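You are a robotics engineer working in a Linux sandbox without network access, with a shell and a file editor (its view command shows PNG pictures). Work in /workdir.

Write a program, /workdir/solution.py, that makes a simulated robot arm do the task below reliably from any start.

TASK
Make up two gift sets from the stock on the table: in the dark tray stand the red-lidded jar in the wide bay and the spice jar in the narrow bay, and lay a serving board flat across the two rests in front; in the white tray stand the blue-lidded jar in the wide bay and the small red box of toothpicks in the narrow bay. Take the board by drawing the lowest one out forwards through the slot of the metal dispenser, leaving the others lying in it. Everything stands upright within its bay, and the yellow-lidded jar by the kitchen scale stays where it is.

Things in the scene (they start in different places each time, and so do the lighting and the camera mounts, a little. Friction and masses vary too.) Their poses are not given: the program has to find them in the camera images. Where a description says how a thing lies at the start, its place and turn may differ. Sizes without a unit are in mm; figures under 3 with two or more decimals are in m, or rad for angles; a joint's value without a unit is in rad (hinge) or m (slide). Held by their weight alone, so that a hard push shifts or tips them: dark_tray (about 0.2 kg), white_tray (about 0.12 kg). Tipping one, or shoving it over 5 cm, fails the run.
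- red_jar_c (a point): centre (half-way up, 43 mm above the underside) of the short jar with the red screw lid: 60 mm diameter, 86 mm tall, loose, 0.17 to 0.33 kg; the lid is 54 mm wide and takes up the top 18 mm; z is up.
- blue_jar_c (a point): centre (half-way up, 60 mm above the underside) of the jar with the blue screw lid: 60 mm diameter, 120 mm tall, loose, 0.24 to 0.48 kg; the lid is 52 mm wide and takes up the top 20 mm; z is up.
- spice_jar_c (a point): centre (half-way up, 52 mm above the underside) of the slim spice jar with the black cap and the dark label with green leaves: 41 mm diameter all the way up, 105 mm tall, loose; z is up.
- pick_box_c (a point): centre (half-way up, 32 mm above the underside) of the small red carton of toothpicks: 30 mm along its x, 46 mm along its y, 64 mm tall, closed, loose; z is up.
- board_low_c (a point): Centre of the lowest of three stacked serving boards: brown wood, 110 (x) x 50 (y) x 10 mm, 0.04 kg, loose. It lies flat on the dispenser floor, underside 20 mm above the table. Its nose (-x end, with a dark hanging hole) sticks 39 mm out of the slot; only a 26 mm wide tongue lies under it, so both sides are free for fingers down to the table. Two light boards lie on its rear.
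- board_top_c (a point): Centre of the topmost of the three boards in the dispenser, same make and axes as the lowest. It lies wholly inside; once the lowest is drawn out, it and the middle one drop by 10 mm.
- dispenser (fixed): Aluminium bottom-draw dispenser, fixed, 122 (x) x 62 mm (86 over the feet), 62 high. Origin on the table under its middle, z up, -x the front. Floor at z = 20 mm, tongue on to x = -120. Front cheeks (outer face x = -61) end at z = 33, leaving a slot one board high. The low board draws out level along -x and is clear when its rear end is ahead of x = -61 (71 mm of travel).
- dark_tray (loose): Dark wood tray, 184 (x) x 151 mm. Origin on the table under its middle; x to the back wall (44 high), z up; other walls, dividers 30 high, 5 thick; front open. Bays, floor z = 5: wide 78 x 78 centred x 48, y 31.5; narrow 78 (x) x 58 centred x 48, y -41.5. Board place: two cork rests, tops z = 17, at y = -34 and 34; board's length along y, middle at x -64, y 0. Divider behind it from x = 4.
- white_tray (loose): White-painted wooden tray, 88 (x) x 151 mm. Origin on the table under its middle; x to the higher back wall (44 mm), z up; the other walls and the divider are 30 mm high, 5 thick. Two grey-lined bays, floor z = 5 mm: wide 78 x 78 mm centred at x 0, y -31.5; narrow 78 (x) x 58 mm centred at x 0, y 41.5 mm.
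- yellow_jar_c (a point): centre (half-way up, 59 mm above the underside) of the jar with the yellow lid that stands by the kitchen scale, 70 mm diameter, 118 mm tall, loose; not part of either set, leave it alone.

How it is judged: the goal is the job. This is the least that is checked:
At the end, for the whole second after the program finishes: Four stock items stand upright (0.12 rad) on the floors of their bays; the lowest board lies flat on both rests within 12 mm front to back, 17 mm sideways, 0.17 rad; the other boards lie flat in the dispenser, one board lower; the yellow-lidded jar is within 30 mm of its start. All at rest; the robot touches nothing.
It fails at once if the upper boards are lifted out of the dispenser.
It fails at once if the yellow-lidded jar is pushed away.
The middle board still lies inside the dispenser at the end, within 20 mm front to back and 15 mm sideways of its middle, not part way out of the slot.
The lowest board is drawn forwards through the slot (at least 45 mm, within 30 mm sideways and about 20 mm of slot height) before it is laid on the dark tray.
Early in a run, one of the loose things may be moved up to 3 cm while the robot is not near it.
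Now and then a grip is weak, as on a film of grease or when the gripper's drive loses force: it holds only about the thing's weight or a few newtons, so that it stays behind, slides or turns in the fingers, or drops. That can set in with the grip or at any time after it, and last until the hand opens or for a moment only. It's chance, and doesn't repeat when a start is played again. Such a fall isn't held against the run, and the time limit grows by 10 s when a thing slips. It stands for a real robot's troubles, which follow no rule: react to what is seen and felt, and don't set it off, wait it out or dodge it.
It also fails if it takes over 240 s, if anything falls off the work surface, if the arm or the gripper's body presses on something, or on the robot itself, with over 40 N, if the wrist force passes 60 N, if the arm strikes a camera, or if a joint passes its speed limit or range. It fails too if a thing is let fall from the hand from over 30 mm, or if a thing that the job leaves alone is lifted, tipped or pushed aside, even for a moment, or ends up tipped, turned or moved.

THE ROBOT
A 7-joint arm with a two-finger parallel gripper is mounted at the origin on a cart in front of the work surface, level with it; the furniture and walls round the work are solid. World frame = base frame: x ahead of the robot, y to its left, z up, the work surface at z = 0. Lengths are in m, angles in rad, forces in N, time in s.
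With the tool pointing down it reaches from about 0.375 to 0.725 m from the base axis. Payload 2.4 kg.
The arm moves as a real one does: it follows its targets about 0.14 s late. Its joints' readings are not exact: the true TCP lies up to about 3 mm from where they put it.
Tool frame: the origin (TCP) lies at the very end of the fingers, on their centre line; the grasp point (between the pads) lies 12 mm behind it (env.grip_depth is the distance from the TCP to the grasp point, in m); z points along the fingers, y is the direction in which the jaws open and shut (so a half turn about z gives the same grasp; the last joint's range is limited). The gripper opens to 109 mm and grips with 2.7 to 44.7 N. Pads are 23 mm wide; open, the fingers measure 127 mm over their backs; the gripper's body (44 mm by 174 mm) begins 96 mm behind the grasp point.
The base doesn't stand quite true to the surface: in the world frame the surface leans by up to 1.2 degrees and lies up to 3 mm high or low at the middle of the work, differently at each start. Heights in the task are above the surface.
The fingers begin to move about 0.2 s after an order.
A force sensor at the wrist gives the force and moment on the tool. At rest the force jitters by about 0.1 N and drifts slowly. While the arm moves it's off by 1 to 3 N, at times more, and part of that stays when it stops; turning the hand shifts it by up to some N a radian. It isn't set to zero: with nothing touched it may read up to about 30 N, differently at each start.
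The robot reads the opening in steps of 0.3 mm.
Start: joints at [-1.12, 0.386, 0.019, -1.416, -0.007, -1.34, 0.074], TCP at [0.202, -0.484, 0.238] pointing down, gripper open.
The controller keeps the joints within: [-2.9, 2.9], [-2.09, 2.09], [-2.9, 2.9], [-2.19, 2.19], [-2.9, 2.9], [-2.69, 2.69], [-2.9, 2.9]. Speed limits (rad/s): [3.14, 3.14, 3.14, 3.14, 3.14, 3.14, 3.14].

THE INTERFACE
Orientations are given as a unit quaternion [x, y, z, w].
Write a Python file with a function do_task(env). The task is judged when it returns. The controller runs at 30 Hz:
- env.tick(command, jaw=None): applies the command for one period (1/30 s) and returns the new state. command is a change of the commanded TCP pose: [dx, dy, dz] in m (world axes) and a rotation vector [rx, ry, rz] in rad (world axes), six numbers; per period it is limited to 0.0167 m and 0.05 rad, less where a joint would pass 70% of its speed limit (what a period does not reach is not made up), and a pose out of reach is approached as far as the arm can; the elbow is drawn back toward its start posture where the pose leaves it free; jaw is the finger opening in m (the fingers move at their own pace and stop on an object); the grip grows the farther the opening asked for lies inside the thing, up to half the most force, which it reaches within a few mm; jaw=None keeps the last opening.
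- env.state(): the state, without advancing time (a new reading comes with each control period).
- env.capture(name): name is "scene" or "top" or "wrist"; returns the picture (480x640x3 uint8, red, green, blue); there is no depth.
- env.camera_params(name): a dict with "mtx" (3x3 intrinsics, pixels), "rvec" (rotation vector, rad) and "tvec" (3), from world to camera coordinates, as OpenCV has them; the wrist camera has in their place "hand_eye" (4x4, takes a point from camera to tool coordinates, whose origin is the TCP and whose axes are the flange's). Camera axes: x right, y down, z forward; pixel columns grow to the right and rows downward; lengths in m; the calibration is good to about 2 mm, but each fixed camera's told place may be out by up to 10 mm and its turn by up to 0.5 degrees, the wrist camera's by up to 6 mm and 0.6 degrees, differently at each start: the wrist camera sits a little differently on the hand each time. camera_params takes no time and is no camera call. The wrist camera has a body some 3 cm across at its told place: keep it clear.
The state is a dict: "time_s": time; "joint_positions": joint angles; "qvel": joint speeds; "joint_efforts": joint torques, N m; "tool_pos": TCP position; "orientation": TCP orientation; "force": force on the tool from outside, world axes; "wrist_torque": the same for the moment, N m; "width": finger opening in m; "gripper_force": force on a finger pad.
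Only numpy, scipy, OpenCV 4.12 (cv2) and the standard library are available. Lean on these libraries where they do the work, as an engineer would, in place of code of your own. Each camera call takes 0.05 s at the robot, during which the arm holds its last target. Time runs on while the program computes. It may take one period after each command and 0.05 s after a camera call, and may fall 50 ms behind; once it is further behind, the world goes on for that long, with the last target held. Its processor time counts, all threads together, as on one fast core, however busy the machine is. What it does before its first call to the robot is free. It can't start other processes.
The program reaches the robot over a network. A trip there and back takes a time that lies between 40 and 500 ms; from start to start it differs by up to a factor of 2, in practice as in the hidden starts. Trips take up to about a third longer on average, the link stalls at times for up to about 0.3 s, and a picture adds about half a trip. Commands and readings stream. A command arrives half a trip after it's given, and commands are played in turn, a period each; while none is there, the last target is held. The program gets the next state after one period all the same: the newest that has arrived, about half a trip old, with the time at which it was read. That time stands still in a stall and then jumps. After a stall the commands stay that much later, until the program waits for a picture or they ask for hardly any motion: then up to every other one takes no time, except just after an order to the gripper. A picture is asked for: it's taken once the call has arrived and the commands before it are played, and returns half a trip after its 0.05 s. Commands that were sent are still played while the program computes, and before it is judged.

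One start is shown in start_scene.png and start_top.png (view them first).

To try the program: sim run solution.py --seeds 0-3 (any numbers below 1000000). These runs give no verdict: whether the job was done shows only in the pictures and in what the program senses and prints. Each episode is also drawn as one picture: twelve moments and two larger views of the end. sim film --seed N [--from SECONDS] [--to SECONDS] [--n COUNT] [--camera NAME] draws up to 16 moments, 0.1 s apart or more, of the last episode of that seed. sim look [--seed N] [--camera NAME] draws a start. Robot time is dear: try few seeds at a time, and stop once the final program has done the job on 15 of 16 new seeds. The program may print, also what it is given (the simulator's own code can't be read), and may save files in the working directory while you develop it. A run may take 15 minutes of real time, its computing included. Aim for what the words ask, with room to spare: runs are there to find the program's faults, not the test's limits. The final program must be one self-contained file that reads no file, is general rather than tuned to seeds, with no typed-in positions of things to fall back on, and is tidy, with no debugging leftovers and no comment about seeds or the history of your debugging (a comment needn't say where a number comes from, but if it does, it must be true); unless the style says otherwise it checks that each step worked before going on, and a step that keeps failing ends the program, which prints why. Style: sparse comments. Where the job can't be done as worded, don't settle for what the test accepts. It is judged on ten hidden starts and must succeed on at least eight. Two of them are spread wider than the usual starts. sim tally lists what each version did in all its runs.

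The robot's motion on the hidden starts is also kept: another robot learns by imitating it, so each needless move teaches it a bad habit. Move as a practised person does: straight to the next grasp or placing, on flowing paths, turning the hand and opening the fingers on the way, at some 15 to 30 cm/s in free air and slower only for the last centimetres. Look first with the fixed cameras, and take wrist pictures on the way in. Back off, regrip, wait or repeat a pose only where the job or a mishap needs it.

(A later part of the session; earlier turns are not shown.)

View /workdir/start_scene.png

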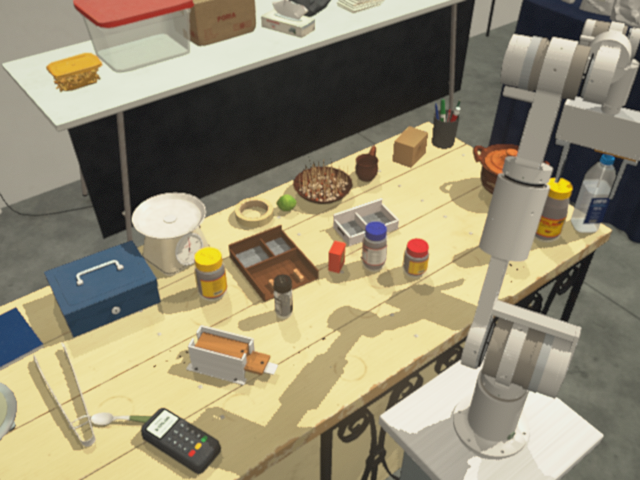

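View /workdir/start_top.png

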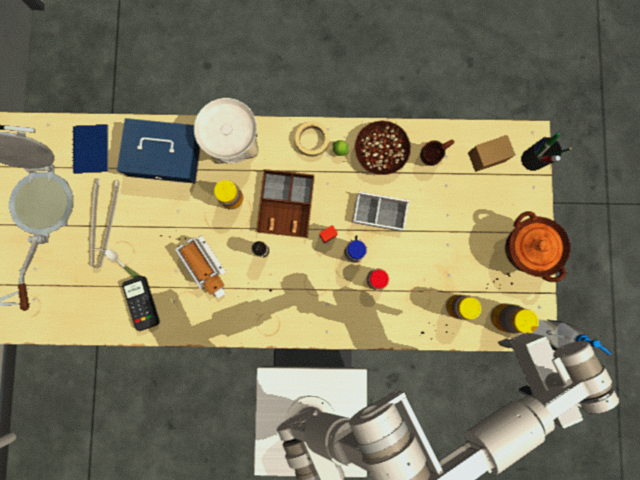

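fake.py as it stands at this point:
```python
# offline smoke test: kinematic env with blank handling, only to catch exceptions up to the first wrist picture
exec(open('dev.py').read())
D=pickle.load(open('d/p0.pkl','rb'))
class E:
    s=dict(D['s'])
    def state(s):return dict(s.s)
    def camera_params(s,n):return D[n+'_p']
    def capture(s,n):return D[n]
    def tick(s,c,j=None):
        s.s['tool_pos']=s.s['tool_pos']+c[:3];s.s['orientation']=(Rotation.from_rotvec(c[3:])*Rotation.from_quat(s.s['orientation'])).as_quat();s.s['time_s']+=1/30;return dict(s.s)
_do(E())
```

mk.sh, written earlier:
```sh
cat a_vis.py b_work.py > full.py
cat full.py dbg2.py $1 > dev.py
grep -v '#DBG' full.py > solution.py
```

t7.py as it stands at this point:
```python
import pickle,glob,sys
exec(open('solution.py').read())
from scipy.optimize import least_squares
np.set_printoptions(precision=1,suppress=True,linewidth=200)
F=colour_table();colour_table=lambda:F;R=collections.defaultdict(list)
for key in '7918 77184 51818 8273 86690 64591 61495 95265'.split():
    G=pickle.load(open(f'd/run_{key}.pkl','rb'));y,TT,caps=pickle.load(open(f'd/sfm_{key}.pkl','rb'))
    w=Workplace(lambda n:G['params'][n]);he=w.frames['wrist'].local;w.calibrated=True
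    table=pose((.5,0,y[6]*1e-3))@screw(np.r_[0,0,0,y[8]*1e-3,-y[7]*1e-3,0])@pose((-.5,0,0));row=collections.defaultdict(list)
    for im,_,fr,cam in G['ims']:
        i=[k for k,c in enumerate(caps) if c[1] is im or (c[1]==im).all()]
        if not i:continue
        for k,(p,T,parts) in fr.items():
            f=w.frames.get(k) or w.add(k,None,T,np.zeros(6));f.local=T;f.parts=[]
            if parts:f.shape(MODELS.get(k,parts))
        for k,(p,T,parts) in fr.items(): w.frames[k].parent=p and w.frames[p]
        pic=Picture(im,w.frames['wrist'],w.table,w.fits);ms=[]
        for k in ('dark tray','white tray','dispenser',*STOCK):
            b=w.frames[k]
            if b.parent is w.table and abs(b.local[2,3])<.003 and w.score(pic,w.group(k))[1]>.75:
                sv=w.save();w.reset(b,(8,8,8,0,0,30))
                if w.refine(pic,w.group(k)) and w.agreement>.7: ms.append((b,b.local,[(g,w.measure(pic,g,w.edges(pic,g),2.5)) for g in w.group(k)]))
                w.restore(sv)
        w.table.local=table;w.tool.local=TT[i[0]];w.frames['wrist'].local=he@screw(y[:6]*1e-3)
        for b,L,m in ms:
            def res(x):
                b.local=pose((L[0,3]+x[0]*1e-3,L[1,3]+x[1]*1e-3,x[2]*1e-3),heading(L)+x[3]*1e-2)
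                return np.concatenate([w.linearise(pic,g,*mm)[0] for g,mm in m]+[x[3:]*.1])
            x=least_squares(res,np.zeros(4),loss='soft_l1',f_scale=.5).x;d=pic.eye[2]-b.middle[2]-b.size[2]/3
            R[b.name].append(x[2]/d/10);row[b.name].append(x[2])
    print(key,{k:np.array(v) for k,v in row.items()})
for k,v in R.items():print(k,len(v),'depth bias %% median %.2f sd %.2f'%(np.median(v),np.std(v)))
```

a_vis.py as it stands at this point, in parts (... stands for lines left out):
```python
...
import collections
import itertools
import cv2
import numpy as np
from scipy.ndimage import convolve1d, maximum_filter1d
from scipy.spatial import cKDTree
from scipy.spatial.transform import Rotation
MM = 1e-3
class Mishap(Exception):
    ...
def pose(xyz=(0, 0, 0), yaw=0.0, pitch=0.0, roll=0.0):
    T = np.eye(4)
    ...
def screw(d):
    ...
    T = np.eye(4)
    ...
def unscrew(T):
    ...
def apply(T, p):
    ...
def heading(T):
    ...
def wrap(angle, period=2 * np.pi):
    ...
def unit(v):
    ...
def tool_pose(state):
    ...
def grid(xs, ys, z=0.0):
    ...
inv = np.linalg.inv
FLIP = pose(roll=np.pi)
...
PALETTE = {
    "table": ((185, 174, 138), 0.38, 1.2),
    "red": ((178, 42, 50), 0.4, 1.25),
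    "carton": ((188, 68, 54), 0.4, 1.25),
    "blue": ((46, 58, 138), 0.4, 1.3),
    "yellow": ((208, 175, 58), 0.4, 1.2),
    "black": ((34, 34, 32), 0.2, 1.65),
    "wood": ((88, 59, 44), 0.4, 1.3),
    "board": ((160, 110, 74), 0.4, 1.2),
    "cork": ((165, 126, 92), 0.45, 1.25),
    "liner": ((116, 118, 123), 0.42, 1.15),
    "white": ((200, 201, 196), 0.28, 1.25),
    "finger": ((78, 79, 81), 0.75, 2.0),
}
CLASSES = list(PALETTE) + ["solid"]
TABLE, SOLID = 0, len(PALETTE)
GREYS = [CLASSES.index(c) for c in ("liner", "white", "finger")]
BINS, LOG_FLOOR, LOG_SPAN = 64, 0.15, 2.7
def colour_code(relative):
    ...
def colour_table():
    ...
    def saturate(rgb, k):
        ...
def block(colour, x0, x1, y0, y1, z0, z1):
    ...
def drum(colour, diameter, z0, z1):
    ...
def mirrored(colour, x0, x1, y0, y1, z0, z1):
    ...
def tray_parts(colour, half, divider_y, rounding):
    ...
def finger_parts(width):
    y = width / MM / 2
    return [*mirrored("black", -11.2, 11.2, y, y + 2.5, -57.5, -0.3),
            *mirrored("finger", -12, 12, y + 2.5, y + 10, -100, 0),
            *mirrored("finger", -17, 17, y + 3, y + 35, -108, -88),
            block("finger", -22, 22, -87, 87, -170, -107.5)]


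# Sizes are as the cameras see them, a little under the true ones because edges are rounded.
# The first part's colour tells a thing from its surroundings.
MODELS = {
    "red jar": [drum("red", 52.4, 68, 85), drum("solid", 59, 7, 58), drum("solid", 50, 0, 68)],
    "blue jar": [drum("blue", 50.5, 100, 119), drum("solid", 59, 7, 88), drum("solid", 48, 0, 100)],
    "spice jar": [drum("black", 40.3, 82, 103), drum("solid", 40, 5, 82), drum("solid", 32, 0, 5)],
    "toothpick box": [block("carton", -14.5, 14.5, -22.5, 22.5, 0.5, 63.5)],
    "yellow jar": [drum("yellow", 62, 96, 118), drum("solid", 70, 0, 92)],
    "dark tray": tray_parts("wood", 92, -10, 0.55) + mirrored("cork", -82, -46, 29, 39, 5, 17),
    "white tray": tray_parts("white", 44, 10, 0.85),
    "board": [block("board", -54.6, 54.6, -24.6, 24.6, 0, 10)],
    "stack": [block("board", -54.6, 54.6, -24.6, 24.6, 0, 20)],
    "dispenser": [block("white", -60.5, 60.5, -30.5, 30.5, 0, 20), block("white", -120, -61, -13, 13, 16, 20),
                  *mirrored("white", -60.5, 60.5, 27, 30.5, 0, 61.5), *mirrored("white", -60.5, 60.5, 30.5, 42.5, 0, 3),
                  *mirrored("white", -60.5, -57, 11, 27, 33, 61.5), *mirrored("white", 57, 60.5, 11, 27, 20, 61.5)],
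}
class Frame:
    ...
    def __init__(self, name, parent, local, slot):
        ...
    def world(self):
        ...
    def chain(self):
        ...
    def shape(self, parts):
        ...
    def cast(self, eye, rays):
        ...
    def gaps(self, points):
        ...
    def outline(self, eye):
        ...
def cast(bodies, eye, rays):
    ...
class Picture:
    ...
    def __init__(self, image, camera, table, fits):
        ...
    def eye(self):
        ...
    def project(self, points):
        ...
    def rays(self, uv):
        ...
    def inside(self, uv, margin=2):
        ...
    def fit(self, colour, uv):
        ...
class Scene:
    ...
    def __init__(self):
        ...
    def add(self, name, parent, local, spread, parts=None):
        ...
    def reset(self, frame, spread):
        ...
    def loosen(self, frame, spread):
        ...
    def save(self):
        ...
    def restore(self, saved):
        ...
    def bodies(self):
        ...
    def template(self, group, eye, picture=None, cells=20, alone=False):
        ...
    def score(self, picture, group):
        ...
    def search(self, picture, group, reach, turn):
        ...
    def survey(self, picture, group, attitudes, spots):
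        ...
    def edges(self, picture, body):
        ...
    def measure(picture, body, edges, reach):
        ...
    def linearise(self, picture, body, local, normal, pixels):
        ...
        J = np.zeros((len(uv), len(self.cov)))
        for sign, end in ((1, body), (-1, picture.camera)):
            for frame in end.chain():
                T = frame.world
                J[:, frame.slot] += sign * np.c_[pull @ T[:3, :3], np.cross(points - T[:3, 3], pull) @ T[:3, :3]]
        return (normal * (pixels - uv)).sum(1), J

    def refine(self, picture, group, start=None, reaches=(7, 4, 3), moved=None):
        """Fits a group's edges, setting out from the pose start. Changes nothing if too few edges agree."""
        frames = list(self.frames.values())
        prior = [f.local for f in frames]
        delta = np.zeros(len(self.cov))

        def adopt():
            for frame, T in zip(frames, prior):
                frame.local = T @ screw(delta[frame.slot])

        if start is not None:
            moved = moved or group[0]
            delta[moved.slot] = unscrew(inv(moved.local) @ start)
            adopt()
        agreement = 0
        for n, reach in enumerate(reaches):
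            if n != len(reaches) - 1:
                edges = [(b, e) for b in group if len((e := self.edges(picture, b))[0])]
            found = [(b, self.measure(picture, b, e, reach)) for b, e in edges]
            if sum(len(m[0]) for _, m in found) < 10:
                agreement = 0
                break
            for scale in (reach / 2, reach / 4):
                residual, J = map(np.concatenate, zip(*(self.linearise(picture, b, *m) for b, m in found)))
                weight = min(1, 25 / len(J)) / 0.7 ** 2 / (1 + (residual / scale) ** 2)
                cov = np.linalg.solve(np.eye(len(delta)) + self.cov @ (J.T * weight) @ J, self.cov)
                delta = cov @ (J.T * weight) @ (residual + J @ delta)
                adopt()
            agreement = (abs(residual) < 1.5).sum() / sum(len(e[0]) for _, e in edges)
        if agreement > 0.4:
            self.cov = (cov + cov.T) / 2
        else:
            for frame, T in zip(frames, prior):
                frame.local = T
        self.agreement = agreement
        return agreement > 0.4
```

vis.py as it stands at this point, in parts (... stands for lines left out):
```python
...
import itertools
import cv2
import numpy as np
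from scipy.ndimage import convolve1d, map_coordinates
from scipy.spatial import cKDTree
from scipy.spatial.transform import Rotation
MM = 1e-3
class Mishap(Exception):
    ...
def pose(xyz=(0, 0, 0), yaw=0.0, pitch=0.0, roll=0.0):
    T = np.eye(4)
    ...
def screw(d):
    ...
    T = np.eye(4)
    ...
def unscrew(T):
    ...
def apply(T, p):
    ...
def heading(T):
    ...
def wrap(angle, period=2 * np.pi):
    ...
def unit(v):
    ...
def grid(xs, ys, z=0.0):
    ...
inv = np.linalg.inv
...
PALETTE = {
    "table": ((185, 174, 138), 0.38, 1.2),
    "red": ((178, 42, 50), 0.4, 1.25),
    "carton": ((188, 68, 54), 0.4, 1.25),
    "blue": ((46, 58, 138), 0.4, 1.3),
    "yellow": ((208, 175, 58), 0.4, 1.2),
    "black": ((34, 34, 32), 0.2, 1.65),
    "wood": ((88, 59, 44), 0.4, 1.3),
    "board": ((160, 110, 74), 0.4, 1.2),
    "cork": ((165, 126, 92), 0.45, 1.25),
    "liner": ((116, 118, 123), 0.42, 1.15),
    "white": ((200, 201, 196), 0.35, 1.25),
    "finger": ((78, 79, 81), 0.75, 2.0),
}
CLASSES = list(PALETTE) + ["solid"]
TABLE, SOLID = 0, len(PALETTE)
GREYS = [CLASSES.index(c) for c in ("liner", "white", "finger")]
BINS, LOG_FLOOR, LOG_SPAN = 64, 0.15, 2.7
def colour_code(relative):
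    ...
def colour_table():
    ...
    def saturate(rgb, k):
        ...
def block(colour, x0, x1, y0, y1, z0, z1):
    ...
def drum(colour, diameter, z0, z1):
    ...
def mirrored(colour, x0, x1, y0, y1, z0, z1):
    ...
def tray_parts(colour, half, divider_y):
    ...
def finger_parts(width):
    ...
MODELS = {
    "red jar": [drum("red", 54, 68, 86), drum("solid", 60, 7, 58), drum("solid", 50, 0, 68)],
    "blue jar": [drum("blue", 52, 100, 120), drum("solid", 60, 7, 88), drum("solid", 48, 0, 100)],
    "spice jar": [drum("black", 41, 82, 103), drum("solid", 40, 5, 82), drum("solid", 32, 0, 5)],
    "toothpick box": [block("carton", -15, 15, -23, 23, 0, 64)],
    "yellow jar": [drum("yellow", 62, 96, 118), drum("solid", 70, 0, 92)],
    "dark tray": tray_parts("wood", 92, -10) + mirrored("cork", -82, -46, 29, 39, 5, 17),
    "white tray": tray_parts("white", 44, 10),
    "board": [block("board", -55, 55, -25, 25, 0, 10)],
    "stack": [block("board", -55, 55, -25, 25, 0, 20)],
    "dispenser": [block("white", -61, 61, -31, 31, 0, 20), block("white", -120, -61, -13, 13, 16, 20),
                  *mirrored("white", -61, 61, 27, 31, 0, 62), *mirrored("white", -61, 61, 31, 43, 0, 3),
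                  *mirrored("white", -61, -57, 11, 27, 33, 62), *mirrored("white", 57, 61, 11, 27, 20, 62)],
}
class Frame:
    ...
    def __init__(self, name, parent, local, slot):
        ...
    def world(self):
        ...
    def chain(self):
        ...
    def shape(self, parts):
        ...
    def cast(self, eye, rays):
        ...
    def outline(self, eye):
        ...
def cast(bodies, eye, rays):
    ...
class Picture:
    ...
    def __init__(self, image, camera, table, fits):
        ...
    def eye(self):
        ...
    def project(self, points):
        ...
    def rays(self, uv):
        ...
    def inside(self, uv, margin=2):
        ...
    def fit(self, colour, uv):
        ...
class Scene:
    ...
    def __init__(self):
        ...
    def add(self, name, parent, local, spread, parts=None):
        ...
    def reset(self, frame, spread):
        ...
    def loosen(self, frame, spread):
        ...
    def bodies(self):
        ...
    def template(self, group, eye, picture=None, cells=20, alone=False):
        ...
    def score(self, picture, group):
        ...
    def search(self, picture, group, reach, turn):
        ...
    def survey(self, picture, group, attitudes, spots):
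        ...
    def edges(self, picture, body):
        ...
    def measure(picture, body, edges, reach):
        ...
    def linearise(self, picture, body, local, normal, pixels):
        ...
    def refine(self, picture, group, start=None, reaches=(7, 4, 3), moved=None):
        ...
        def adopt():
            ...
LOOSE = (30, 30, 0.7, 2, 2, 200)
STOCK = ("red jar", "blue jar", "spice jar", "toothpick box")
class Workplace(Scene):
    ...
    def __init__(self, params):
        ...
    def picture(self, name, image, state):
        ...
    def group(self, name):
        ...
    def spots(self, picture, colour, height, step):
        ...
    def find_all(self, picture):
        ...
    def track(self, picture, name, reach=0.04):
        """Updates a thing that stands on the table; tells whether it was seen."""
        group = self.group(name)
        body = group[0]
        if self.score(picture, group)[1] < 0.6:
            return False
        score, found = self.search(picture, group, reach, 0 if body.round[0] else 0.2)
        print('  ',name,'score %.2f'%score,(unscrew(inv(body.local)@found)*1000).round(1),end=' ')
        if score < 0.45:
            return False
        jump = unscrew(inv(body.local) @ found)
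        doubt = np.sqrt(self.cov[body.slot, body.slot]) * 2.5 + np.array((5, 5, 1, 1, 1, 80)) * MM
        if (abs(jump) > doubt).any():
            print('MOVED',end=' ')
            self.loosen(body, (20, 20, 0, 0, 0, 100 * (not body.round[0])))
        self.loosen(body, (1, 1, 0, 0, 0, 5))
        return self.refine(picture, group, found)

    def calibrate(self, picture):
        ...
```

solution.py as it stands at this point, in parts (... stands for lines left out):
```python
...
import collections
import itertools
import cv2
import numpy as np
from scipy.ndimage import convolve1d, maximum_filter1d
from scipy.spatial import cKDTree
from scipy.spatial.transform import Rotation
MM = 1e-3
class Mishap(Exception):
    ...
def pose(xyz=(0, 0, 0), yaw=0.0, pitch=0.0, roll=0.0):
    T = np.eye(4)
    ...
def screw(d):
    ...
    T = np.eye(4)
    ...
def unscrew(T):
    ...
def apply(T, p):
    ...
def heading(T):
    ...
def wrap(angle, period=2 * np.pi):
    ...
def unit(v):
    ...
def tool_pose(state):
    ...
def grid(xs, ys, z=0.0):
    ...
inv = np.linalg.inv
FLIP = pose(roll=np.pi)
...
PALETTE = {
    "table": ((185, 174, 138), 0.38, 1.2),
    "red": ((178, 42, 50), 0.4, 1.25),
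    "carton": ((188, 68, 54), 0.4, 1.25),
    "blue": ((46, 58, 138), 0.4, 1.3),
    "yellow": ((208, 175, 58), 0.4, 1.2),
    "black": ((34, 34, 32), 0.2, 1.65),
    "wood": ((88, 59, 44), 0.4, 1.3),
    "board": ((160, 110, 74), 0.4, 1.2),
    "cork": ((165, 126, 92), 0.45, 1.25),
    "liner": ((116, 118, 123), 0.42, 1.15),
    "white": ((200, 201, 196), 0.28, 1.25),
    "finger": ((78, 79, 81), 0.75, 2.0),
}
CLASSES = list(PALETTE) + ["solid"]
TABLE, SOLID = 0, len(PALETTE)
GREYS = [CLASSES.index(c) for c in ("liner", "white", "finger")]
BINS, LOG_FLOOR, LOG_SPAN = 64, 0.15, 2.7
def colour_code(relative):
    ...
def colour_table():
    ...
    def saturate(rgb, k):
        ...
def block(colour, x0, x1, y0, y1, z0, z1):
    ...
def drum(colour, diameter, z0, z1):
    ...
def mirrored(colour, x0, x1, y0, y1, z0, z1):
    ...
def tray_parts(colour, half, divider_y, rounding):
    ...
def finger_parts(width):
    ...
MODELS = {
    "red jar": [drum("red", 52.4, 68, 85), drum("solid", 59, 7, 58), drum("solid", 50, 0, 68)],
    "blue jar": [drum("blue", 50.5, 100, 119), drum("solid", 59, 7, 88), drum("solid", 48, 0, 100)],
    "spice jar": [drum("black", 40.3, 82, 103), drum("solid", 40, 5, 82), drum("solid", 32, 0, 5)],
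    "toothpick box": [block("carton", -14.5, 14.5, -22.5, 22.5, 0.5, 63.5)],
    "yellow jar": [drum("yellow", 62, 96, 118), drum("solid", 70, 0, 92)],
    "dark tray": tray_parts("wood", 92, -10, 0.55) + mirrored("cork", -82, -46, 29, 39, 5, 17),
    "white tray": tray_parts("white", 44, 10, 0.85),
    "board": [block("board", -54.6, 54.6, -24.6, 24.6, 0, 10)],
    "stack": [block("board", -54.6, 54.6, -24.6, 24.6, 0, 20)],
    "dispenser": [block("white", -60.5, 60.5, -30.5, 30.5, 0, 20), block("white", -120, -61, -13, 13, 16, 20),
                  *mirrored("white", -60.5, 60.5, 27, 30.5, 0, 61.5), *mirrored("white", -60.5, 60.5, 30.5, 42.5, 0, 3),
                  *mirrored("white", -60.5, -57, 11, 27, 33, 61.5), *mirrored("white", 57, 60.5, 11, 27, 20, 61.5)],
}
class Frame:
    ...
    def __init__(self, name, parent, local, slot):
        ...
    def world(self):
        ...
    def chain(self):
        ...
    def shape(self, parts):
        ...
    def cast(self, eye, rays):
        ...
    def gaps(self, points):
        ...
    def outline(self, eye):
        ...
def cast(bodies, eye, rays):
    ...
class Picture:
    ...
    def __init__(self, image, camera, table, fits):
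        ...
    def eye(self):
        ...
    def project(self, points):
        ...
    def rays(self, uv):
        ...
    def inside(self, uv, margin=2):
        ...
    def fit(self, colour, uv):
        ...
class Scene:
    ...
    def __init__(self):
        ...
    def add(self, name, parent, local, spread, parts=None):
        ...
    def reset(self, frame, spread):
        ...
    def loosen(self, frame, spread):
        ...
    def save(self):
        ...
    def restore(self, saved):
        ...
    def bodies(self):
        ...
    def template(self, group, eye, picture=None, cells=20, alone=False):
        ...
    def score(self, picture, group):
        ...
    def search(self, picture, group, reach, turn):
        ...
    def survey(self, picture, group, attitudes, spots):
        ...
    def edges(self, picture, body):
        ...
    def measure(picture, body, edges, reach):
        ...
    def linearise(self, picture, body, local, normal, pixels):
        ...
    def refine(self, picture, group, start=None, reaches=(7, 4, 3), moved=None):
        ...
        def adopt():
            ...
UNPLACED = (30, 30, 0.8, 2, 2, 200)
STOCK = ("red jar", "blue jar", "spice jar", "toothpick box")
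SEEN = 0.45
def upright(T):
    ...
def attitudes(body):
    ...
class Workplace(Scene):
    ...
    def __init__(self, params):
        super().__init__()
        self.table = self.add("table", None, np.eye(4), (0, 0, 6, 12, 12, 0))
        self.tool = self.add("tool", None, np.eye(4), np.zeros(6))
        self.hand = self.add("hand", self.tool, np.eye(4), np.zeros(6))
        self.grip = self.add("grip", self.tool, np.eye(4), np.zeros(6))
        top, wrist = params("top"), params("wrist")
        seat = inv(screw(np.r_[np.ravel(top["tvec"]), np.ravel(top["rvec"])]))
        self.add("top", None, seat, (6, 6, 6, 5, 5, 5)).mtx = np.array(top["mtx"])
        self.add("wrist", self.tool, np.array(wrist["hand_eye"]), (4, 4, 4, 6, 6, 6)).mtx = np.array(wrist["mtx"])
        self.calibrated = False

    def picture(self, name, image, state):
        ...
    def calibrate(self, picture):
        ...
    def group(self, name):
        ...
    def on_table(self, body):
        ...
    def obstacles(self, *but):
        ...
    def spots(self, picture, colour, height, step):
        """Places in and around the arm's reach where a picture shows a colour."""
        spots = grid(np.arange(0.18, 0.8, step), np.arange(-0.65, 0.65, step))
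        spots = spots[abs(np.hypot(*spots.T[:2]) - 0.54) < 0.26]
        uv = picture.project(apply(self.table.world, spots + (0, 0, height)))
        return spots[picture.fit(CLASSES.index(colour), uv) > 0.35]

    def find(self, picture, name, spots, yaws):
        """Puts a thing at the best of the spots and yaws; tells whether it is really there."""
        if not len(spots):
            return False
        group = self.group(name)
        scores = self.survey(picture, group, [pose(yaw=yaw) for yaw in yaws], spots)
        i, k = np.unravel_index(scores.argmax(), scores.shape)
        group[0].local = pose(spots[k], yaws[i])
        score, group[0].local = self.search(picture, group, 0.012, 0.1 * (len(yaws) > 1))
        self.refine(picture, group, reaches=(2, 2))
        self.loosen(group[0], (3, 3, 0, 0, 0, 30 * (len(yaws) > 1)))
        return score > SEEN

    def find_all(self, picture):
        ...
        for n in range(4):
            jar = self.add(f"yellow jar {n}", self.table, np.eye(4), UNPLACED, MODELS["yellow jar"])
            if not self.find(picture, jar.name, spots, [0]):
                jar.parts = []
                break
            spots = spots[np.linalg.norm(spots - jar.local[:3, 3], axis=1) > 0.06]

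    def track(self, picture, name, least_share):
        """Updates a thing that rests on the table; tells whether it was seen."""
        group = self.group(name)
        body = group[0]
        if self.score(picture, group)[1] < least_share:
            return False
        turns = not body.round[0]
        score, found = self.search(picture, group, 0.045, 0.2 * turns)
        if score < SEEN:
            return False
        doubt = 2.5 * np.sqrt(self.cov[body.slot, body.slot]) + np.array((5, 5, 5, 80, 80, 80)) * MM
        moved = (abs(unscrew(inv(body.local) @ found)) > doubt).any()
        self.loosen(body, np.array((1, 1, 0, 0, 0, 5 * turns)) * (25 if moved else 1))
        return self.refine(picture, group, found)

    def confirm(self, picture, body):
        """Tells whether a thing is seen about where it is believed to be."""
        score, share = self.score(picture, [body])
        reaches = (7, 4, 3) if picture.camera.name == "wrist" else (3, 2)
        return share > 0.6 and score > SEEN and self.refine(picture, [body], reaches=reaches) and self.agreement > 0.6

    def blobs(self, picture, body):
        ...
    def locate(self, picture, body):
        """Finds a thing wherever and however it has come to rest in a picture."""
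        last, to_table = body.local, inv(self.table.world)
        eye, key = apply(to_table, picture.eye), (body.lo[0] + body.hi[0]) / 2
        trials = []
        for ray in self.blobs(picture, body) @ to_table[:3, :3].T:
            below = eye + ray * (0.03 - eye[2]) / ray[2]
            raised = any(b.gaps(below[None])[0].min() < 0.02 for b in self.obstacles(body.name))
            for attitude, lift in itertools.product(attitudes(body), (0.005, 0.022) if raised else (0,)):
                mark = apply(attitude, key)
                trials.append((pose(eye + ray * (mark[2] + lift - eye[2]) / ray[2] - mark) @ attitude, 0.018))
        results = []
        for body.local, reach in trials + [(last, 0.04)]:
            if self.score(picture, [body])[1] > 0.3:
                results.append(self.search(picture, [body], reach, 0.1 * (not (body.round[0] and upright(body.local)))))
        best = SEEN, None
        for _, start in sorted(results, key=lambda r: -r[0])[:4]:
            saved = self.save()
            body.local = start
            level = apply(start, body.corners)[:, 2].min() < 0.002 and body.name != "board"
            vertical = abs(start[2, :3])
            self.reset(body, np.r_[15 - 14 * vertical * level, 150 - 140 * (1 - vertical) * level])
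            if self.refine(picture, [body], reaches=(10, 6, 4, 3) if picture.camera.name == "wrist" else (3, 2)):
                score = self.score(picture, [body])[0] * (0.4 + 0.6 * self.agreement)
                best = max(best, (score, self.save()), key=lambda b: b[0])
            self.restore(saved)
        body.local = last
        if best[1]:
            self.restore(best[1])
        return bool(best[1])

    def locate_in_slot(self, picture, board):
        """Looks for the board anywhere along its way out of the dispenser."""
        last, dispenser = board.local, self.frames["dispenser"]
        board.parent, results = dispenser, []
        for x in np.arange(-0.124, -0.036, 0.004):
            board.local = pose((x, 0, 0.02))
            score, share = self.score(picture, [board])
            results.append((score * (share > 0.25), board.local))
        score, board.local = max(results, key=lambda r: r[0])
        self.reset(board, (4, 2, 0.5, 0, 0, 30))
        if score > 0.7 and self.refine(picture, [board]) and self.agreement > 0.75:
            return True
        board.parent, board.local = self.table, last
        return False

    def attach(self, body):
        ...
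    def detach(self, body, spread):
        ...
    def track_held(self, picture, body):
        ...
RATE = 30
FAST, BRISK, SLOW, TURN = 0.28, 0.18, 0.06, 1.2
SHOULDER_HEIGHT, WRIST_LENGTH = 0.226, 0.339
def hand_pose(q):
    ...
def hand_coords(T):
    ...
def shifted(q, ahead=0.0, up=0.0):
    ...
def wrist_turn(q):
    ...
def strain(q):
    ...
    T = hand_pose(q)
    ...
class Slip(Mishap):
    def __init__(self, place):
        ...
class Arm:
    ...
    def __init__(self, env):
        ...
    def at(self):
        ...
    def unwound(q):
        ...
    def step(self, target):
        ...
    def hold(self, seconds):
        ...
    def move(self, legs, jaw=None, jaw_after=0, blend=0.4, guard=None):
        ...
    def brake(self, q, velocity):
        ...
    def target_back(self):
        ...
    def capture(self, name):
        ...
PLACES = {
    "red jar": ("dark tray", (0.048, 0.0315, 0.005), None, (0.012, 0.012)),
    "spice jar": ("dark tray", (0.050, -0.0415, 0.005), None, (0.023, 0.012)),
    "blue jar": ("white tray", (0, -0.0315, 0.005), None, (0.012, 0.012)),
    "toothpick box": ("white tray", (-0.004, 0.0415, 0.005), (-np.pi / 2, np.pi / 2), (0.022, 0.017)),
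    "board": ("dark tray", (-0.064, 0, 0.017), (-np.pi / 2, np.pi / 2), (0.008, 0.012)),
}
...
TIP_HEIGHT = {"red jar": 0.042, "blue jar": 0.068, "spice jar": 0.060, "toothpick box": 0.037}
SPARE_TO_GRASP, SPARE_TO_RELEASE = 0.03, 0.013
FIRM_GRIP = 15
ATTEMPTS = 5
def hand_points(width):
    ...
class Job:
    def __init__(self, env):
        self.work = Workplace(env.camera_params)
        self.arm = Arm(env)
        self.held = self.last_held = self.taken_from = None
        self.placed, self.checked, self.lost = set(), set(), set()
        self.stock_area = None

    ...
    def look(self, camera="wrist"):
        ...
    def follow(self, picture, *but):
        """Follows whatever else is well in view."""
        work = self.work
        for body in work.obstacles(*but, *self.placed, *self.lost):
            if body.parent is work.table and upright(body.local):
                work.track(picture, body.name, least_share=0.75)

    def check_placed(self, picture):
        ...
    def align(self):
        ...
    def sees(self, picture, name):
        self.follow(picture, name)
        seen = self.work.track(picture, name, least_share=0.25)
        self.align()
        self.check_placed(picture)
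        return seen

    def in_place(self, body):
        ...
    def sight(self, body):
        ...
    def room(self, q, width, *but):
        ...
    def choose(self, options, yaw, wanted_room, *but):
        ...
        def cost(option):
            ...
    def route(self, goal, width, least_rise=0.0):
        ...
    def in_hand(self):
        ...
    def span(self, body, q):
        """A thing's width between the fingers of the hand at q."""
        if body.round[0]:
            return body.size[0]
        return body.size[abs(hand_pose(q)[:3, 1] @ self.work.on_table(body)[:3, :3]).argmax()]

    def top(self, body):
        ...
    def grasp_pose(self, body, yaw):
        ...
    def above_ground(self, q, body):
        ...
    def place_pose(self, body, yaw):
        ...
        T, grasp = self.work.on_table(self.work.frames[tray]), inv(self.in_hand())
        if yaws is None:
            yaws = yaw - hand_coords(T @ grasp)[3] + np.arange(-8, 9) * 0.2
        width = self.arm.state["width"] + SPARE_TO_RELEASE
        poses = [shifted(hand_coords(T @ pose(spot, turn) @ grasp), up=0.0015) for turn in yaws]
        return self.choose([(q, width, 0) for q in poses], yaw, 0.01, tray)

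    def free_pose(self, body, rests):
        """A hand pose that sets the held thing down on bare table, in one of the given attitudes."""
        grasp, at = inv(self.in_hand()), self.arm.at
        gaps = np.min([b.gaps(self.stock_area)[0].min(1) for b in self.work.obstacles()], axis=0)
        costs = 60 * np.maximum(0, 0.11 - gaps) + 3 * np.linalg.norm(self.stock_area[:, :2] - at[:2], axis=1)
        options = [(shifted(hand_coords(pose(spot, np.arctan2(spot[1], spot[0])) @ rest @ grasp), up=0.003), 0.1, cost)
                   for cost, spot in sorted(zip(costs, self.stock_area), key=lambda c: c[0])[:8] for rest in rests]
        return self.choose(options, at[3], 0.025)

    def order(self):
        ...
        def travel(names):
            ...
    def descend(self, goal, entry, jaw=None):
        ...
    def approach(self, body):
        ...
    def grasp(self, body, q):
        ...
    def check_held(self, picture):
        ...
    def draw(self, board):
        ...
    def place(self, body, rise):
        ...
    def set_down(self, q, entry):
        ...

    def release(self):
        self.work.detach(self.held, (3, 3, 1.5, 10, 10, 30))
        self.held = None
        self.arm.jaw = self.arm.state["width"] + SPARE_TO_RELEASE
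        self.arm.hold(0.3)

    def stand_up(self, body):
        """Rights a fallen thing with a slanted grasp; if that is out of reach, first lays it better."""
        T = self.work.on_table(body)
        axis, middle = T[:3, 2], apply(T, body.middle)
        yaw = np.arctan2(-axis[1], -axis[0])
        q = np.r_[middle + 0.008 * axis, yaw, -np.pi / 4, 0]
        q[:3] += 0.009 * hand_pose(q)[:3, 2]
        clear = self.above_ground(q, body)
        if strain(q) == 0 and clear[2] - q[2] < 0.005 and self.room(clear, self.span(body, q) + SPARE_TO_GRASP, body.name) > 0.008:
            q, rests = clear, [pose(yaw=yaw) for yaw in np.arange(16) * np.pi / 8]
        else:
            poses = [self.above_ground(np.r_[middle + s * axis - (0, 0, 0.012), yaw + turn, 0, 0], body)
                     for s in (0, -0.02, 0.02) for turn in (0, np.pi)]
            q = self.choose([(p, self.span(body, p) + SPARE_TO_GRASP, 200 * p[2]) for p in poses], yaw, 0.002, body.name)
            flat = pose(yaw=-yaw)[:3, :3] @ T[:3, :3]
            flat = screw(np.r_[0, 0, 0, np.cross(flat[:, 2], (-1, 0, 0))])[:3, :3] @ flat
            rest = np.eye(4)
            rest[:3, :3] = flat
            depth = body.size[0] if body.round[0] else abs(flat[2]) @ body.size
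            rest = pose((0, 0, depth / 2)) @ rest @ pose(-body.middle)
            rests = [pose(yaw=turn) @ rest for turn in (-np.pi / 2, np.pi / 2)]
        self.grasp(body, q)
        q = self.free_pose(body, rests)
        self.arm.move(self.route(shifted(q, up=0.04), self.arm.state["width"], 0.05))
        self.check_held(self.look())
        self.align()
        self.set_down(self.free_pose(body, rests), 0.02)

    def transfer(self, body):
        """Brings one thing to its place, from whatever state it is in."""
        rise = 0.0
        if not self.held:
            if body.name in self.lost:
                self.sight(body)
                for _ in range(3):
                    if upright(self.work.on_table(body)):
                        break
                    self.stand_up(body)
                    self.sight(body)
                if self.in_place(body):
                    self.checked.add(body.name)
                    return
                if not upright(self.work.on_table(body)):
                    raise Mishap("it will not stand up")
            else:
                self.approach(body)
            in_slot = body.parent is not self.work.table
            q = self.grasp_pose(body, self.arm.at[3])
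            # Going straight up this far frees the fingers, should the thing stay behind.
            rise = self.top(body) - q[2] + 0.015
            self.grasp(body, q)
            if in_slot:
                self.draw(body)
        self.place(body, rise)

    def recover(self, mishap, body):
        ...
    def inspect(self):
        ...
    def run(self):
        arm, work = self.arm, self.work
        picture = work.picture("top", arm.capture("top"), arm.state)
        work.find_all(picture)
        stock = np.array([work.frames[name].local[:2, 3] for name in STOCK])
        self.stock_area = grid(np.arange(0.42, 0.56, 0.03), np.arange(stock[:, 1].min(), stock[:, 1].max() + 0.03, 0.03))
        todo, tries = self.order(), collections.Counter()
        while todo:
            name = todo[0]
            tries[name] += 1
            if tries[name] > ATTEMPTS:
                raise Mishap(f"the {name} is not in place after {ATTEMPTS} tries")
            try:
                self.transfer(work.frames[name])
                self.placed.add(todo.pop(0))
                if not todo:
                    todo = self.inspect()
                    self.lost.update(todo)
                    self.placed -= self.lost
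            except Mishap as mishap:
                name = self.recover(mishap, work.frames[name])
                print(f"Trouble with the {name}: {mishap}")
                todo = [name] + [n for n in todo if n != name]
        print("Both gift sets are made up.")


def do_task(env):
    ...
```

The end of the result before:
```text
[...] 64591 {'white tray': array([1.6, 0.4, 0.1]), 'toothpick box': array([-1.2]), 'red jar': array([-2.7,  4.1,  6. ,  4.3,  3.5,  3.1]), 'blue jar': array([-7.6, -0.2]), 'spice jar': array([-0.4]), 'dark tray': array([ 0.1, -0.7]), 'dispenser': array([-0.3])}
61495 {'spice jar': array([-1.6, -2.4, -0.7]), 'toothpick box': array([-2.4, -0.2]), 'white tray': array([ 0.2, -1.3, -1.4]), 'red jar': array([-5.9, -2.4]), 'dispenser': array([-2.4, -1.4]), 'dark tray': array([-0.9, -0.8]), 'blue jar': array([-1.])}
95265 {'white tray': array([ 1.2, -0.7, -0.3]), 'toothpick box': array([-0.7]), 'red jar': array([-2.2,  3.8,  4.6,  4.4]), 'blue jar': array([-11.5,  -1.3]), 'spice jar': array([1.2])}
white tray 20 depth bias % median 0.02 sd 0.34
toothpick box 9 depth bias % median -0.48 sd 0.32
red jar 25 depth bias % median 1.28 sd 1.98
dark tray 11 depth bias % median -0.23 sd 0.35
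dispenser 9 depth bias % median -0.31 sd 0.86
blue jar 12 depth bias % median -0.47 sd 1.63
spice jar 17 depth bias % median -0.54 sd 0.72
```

```bash
cd /workdir; python3 - <<'E'
s=open('t7.py').read()
s=s.replace("R=collections.defaultdict(list)","R=collections.defaultdict(list);JD=collections.defaultdict(list)")
s=s.replace("            def res(x):","""            if b.round[0]: JD[b.name].append((cam_M:=pic.camera.mtx@inv(pic.camera.world)[:3]@table,L[:2,3],heading(L),m[0][1],.005*(min(w.frames[t].gaps(L[None,:3,3])[0].min() for t in ('dark tray','white tray'))==0)))
            def res(x):""")
s+='''
for k,O in JD.items():
    zs=sorted({round(float(v),4) for p in MODELS[k] for v in (p[2][2],p[3][2])})
    def res(x,cnt=False):
        out=[];n=np.zeros(len(zs),int)
        for i,(M,xy,h,(l,nr,px),z0) in enumerate(O):
            idx=abs(l[:,2:]-zs).argmin(1);on=abs(l[:,2]-np.array(zs)[idx])<1e-5;n+=np.bincount(idx[on],minlength=len(zs))
            p=l.copy();d=x[:2*len(zs)].reshape(-1,2)[idx]*1e-3*on[:,None];p[:,:2]+=unit(p[:,:2])*d[:,:1];p[:,2]+=d[:,1]
            p=apply(pose((*(xy+x[2*len(zs)+2*i:][:2]*1e-3),z0),h),p);u=p@M[:,:3].T+M[:,3];out.append((nr*(px-u[:,:2]/u[:,2:])).sum(1))
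        if cnt:return n
        return np.concatenate(out+[x[:2*len(zs)]*.3])
    r=least_squares(res,np.zeros(2*len(zs)+2*len(O)),loss='soft_l1',f_scale=.5);print(k,zs,res(r.x,1),'dr,dz',r.x[:2*len(zs)].reshape(-1,2).tolist().__repr__() and r.x[:2*len(zs)].reshape(-1,2).T,np.median(abs(r.fun)))
'''
open('t8.py','w').write(s)
E
OMP_NUM_THREADS=1 python3 t8.py | tail -6
```

```text
red jar [0.0, 0.007, 0.058, 0.068, 0.085] [  0 252 150 313 542] dr,dz [[ 0.   0.9 -0.3  0.3 -0.2]
 [ 0.   8.2  3.5 -1.5 -0.9]] 0.24725128746536806
blue jar [0.0, 0.007, 0.088, 0.1, 0.119] [  0  90  79 114 216] dr,dz [[ 0.   0.1 -0.1  0.1 -0.1]
 [ 0.  11.2 -1.8 -0.9 -0.3]] 0.2841823072580303
spice jar [0.0, 0.005, 0.082, 0.103] [  0 146 147 312] dr,dz [[ 0.   0.8  0.6  0.1]
 [ 0.   4.2 -1.3 -1.8]] 0.3479243115860793
```

```bash
cd /workdir; python3 - <<'E'
s=open('a_vis.py').read()
def rep(a,b):
    global s
    assert a in s,a
    s=s.replace(a,b)
rep('drum("red", 52.4, 68, 85), drum("solid", 59, 7, 58), drum("solid", 50, 0, 68)','drum("red", 52.4, 66.5, 84), drum("solid", 59.5, 13, 61), drum("solid", 48, 0, 66.5)')
rep('drum("blue", 50.5, 100, 119), drum("solid", 59, 7, 88), drum("solid", 48, 0, 100)','drum("blue", 50.5, 99, 118.5), drum("solid", 59, 18, 87), drum("solid", 46, 0, 99)')
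rep('drum("black", 40.3, 82, 103), drum("solid", 40, 5, 82), drum("solid", 32, 0, 5)','drum("black", 40.8, 81, 101.5), drum("solid", 40.8, 8, 81), drum("solid", 32, 0, 8)')
rep("reaches=(7, 4, 3), moved=None):","reaches=(7, 4, 3), moved=None, least=0.4):")
rep("if agreement > 0.4:","if agreement > least:");rep("return agreement > 0.4","return agreement > least")
rep('"""Fits a group\'s edges, setting out from the pose start. Changes nothing if too few edges agree."""','"""Fits a group\'s edges, with the frame moved set out at start. Changes nothing if too few edges agree."""')
open('a_vis.py','w').write(s)
s=open('b_work.py').read()
rep("seat, (6, 6, 6, 5, 5, 5))","seat, (6, 6, 25, 5, 5, 5))")
rep("def track(self, picture, name, least_share):","def track(self, picture, name, wanted=False):")
rep('"""Updates a thing that rests on the table; tells whether it was seen."""','"""Updates a thing that stands on the table; unless it is wanted, only from a good view."""')
rep("[1] < least_share:","[1] < (0.25 if wanted else 0.75):")
rep("""        ok = self.refine(picture, group, found)  #DBG""","""        ok = self.refine(picture, group, found, least=0.4 if wanted else 0.7)  #DBG""")
rep("        return self.refine(picture, group, found)\n","        return self.refine(picture, group, found, least=0.4 if wanted else 0.7)\n")
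rep(", least_share=0.75)",")");rep("least_share=0.25","wanted=True")
rep("reaches=reaches)  #DBG","reaches=reaches, least=0.6)  #DBG");rep("return ok and self.agreement > 0.6","return ok")
rep("reaches=reaches) and self.agreement > 0.6","reaches=reaches, least=0.6)")
rep("self.refine(picture, [board]) and self.agreement > 0.75","self.refine(picture, [board], least=0.75)")
rep('''            self.restore(best[1])
        return bool(best[1])
''','''            self.restore(best[1])
            if body.name == "toothpick box" and not upright(body.local):
                self.orient_box(picture, body, last[:3, 2])
        return bool(best[1])

    def orient_box(self, picture, box, last_axis):
        """Tells a lying box's top by the pale emblem on its upper half, or else by how it lay before."""
        face = grid(np.linspace(-0.01, 0.01, 7), np.linspace(-0.02, 0.02, 15))[:, [2, 0, 1]]
        face[:, 0] = box.hi[0, 0] * np.sign(box.local[2, 0])
        pale = 1 - picture.fit(box.colour[0], picture.project(apply(box.world, face + box.middle)))
        marked = abs(box.local[2, 0]) > 0.7 and pale.mean() > 0.25
        log(f"   emblem {pale.mean():.2f} {pale @ face[:, 2]/pale.sum():.4f}")  #DBG
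        if (pale @ face[:, 2] if marked else box.local[:3, 2] @ last_axis) < 0:
            box.local = box.local @ pose(box.middle, roll=np.pi) @ pose(-box.middle)
''')
a=s.index("    def free_pose");b=s.index("    def order")
s=s[:a]+'''    def slanted_grasp(self, body, T):
        """A grasp from the top end of a thing lying at T, and a cost that is zero if the grasp can be made."""
        axis = T[:3, 2]
        q = np.r_[apply(T, body.middle) + 0.008 * axis, np.arctan2(-axis[1], -axis[0]), -np.pi / 4, 0]
        q[:3] += 0.009 * hand_pose(q)[:3, 2]
        clear = self.above_ground(q, body)
        room = self.room(clear, self.span(body, q) + SPARE_TO_GRASP, body.name)
        return clear, 300 * (strain(q) + max(0, clear[2] - q[2] - 0.006) + max(0, 0.012 - room))

    def free_spot(self, body, rests):
        """Where to put the held thing on bare table, in one of the attitudes rests, taken from the arm's line."""
        grasp, at = inv(self.in_hand()), self.arm.at
        gaps = np.min([b.gaps(self.stock_area)[0].min(1) for b in self.work.obstacles()], axis=0)
        costs = 100 * np.maximum(0, 0.1 - gaps) + 4 * np.linalg.norm(self.stock_area[:, :2] - at[:2], axis=1)
        options = []
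        for i in np.argsort(costs)[:120 // len(rests)]:
            spot = self.stock_area[i]
            for rest in rests:
                T = pose(spot, np.arctan2(spot[1], spot[0])) @ rest
                later = 0 if upright(T) else 3 * self.slanted_grasp(body, T)[1]
                options.append((hand_coords(T @ grasp), 0.1, costs[i] + later))
        return hand_pose(self.choose(options, at[3], 0.025)) @ self.in_hand()

'''+s[b:]
a=s.index("    def stand_up");b=s.index("    def transfer")
s=s[:a]+'''    def stand_up(self, body):
        """Rights a fallen thing with a slanted grasp or, if that cannot be made, lays it where it can."""
        T = self.work.on_table(body)
        q, cost = self.slanted_grasp(body, T)
        log(f"stand_up cost {cost:.2f} q {q}")  #DBG
        if cost < 1:
            rests = [pose(yaw=yaw) for yaw in np.arange(12) * np.pi / 6]
        else:
            axis, middle = T[:3, 2], apply(T, body.middle)
            poses = [self.above_ground(np.r_[middle + along * axis - (0, 0, 0.01), q[3] + turn, 0, 0], body)
                     for along in (0, -0.02, 0.02) for turn in (0, np.pi)]
            options = [(p, self.span(body, p) + SPARE_TO_GRASP, 200 * (p[2] + np.linalg.norm(p[:2] - middle[:2]) / 9))
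                       for p in poses]
            q = self.choose(options, self.arm.at[3], 0.002, body.name)
            flat = screw(np.r_[0, 0, 0, np.cross(axis, unit(axis * (1, 1, 0)))]) @ pose(-T[:3, 3]) @ T
            depth = body.size[0] if body.round[0] else body.size[abs(flat[2, :3]).argmax()]
            across = np.pi / 2 - np.arctan2(axis[1], axis[0])
            rests = [pose((0, 0, depth / 2), across + turn) @ flat @ pose(-body.middle) for turn in (0, np.pi)]
        self.grasp(body, q)
        goal = self.free_spot(body, rests)
        self.arm.move(self.route(shifted(hand_coords(goal @ inv(self.in_hand())), up=0.04), self.arm.jaw + 0.02, 0.05))
        self.check_held(self.look())
        self.align()
        self.set_down(shifted(hand_coords(goal @ inv(self.in_hand())), up=0.003), 0.02)

'''+s[b:]
rep("body.size[abs(hand_pose(q)[:3, 1] @ self.work.on_table(body)[:3, :3]).argmax()]","body.size[abs(hand_pose(q)[:3, 1] @ self.work.on_table(body)[:3, :3]).argmax()]")
rep("np.arange(0.42, 0.56, 0.03), np.arange(stock[:, 1].min(), stock[:, 1].max() + 0.03, 0.03))","np.arange(0.39, 0.55, 0.03), np.arange(-0.27, 0.28, 0.03))")
rep("        stock = np.array([work.frames[name].local[:2, 3] for name in STOCK])\n","")
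# the free area comes from the first picture
rep("        self.stock_area = grid(np.arange(0.39, 0.55, 0.03), np.arange(-0.27, 0.28, 0.03))\n","        self.stock_area = work.bare_spots(picture)\n")
rep("    def find(self,",'''    def bare_spots(self, picture):
        """Places in easy reach around which a picture shows only the table and things that are known."""
        spots = grid(np.arange(0.36, 0.62, 0.03), np.arange(-0.4, 0.4, 0.03))
        spots = spots[abs(np.hypot(*spots.T[:2]) - 0.51) < 0.1]
        around = apply(self.table.world, (spots[:, None] + grid(*[np.linspace(-0.07, 0.07, 7)] * 2)).reshape(-1, 3))
        known = cast([b for b in self.obstacles() if b.name in STOCK], picture.eye, unit(around - picture.eye))[2] >= 0
        bare = np.maximum(picture.fit(TABLE, picture.project(around)) > 0.2, known)
        return spots[bare.reshape(len(spots), -1).mean(1) > 0.85]

    def find(self,''')
s=s.replace("stock_area","bare_spots").replace("self.bare_spots = work.bare_spots","self.bare_spots = work.bare_spots")
open('b_work.py','w').write(s)
E
sed -i 's/^        self.bare_spots = work.bare_spots(picture)/&\n        log(f"{len(self.bare_spots)} bare spots")  #DBG/' b_work.py
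sh mk.sh dropA.py; python3 fake.py | grep -E 'bare|Err|Stop'; sim run dev.py --seeds 8 > o.txt; grep -v -E 'find|track|moved' o.txt
```

```text
   0.0 129 bare spots
Stopped: the toothpick box is not in place after 5 tries
seed 8: stopped at 17.08 s: the force at the wrist passed 60 N (17.08 s, 3.48 s of it while the program computed)
  peaks (forces smoothed over 0.04 s; joint_speed as a share of its limit): {'wrist_N': 62.64, 'joint_speed': 0.33}
  printed:
       0.0 110 bare spots
       6.1 grip toothpick box width 29.8 force 22.3 q [ 0.47 -0.27  0.04  6.45  0.    0.  ]
       6.7 FORCED DROP toothpick box at [ 0.52 -0.26  0.09 -0.01 -0.   -0.  ]
    Trouble with the toothpick box: it slipped out of the fingers
       8.7    locate toothpick box 0.71 -> 0.73 agree 0.94 mid [ 482.24 -188.83   14.62] axis [ 0.65  0.76 -0.  ]
       8.7    locate toothpick box 0.62 -> 0.73 agree 0.94 mid [ 482.25 -188.83   14.61] axis [ 0.65  0.76 -0.  ]
       8.7    emblem 0.59 0.0027
       8.7 stand_up cost 37.32 q [ 0.48 -0.19  0.13 -2.28 -0.79  0.  ]
      13.6 grip toothpick box width 22.9 force 0.0 q [ 0.48 -0.19  0.12  0.86  0.    0.  ]
    Trouble with the toothpick box: the fingers got no firm hold
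      14.4    locate toothpick box 0.73 -> 0.73 agree 1.00 mid [ 481.67 -188.61   14.86] axis [ 0.65  0.76 -0.  ]
      14.4    locate toothpick box 0.73 -> 0.74 agree 1.00 mid [ 481.68 -188.63   14.83] axis [0.65 0.76 0.  ]
      14.4    locate toothpick box 0.66 -> 0.74 agree 1.00 mid [ 481.69 -188.62   14.88] axis [0.65 0.76 0.  ]
      14.4    locate toothpick box 0.56 -> 0.42 agree 0.62 mid [ 476.17 -195.11   31.49] axis [0. 0. 1.]
      14.4    emblem 0.53 0.0030
      14.4 stand_up cost 37.20 q [ 0.48 -0.19  0.13 -2.28 -0.79  0.  ]
seed 8 drawn, picture: /workdir/pics/film_14_8.png
1 run
```

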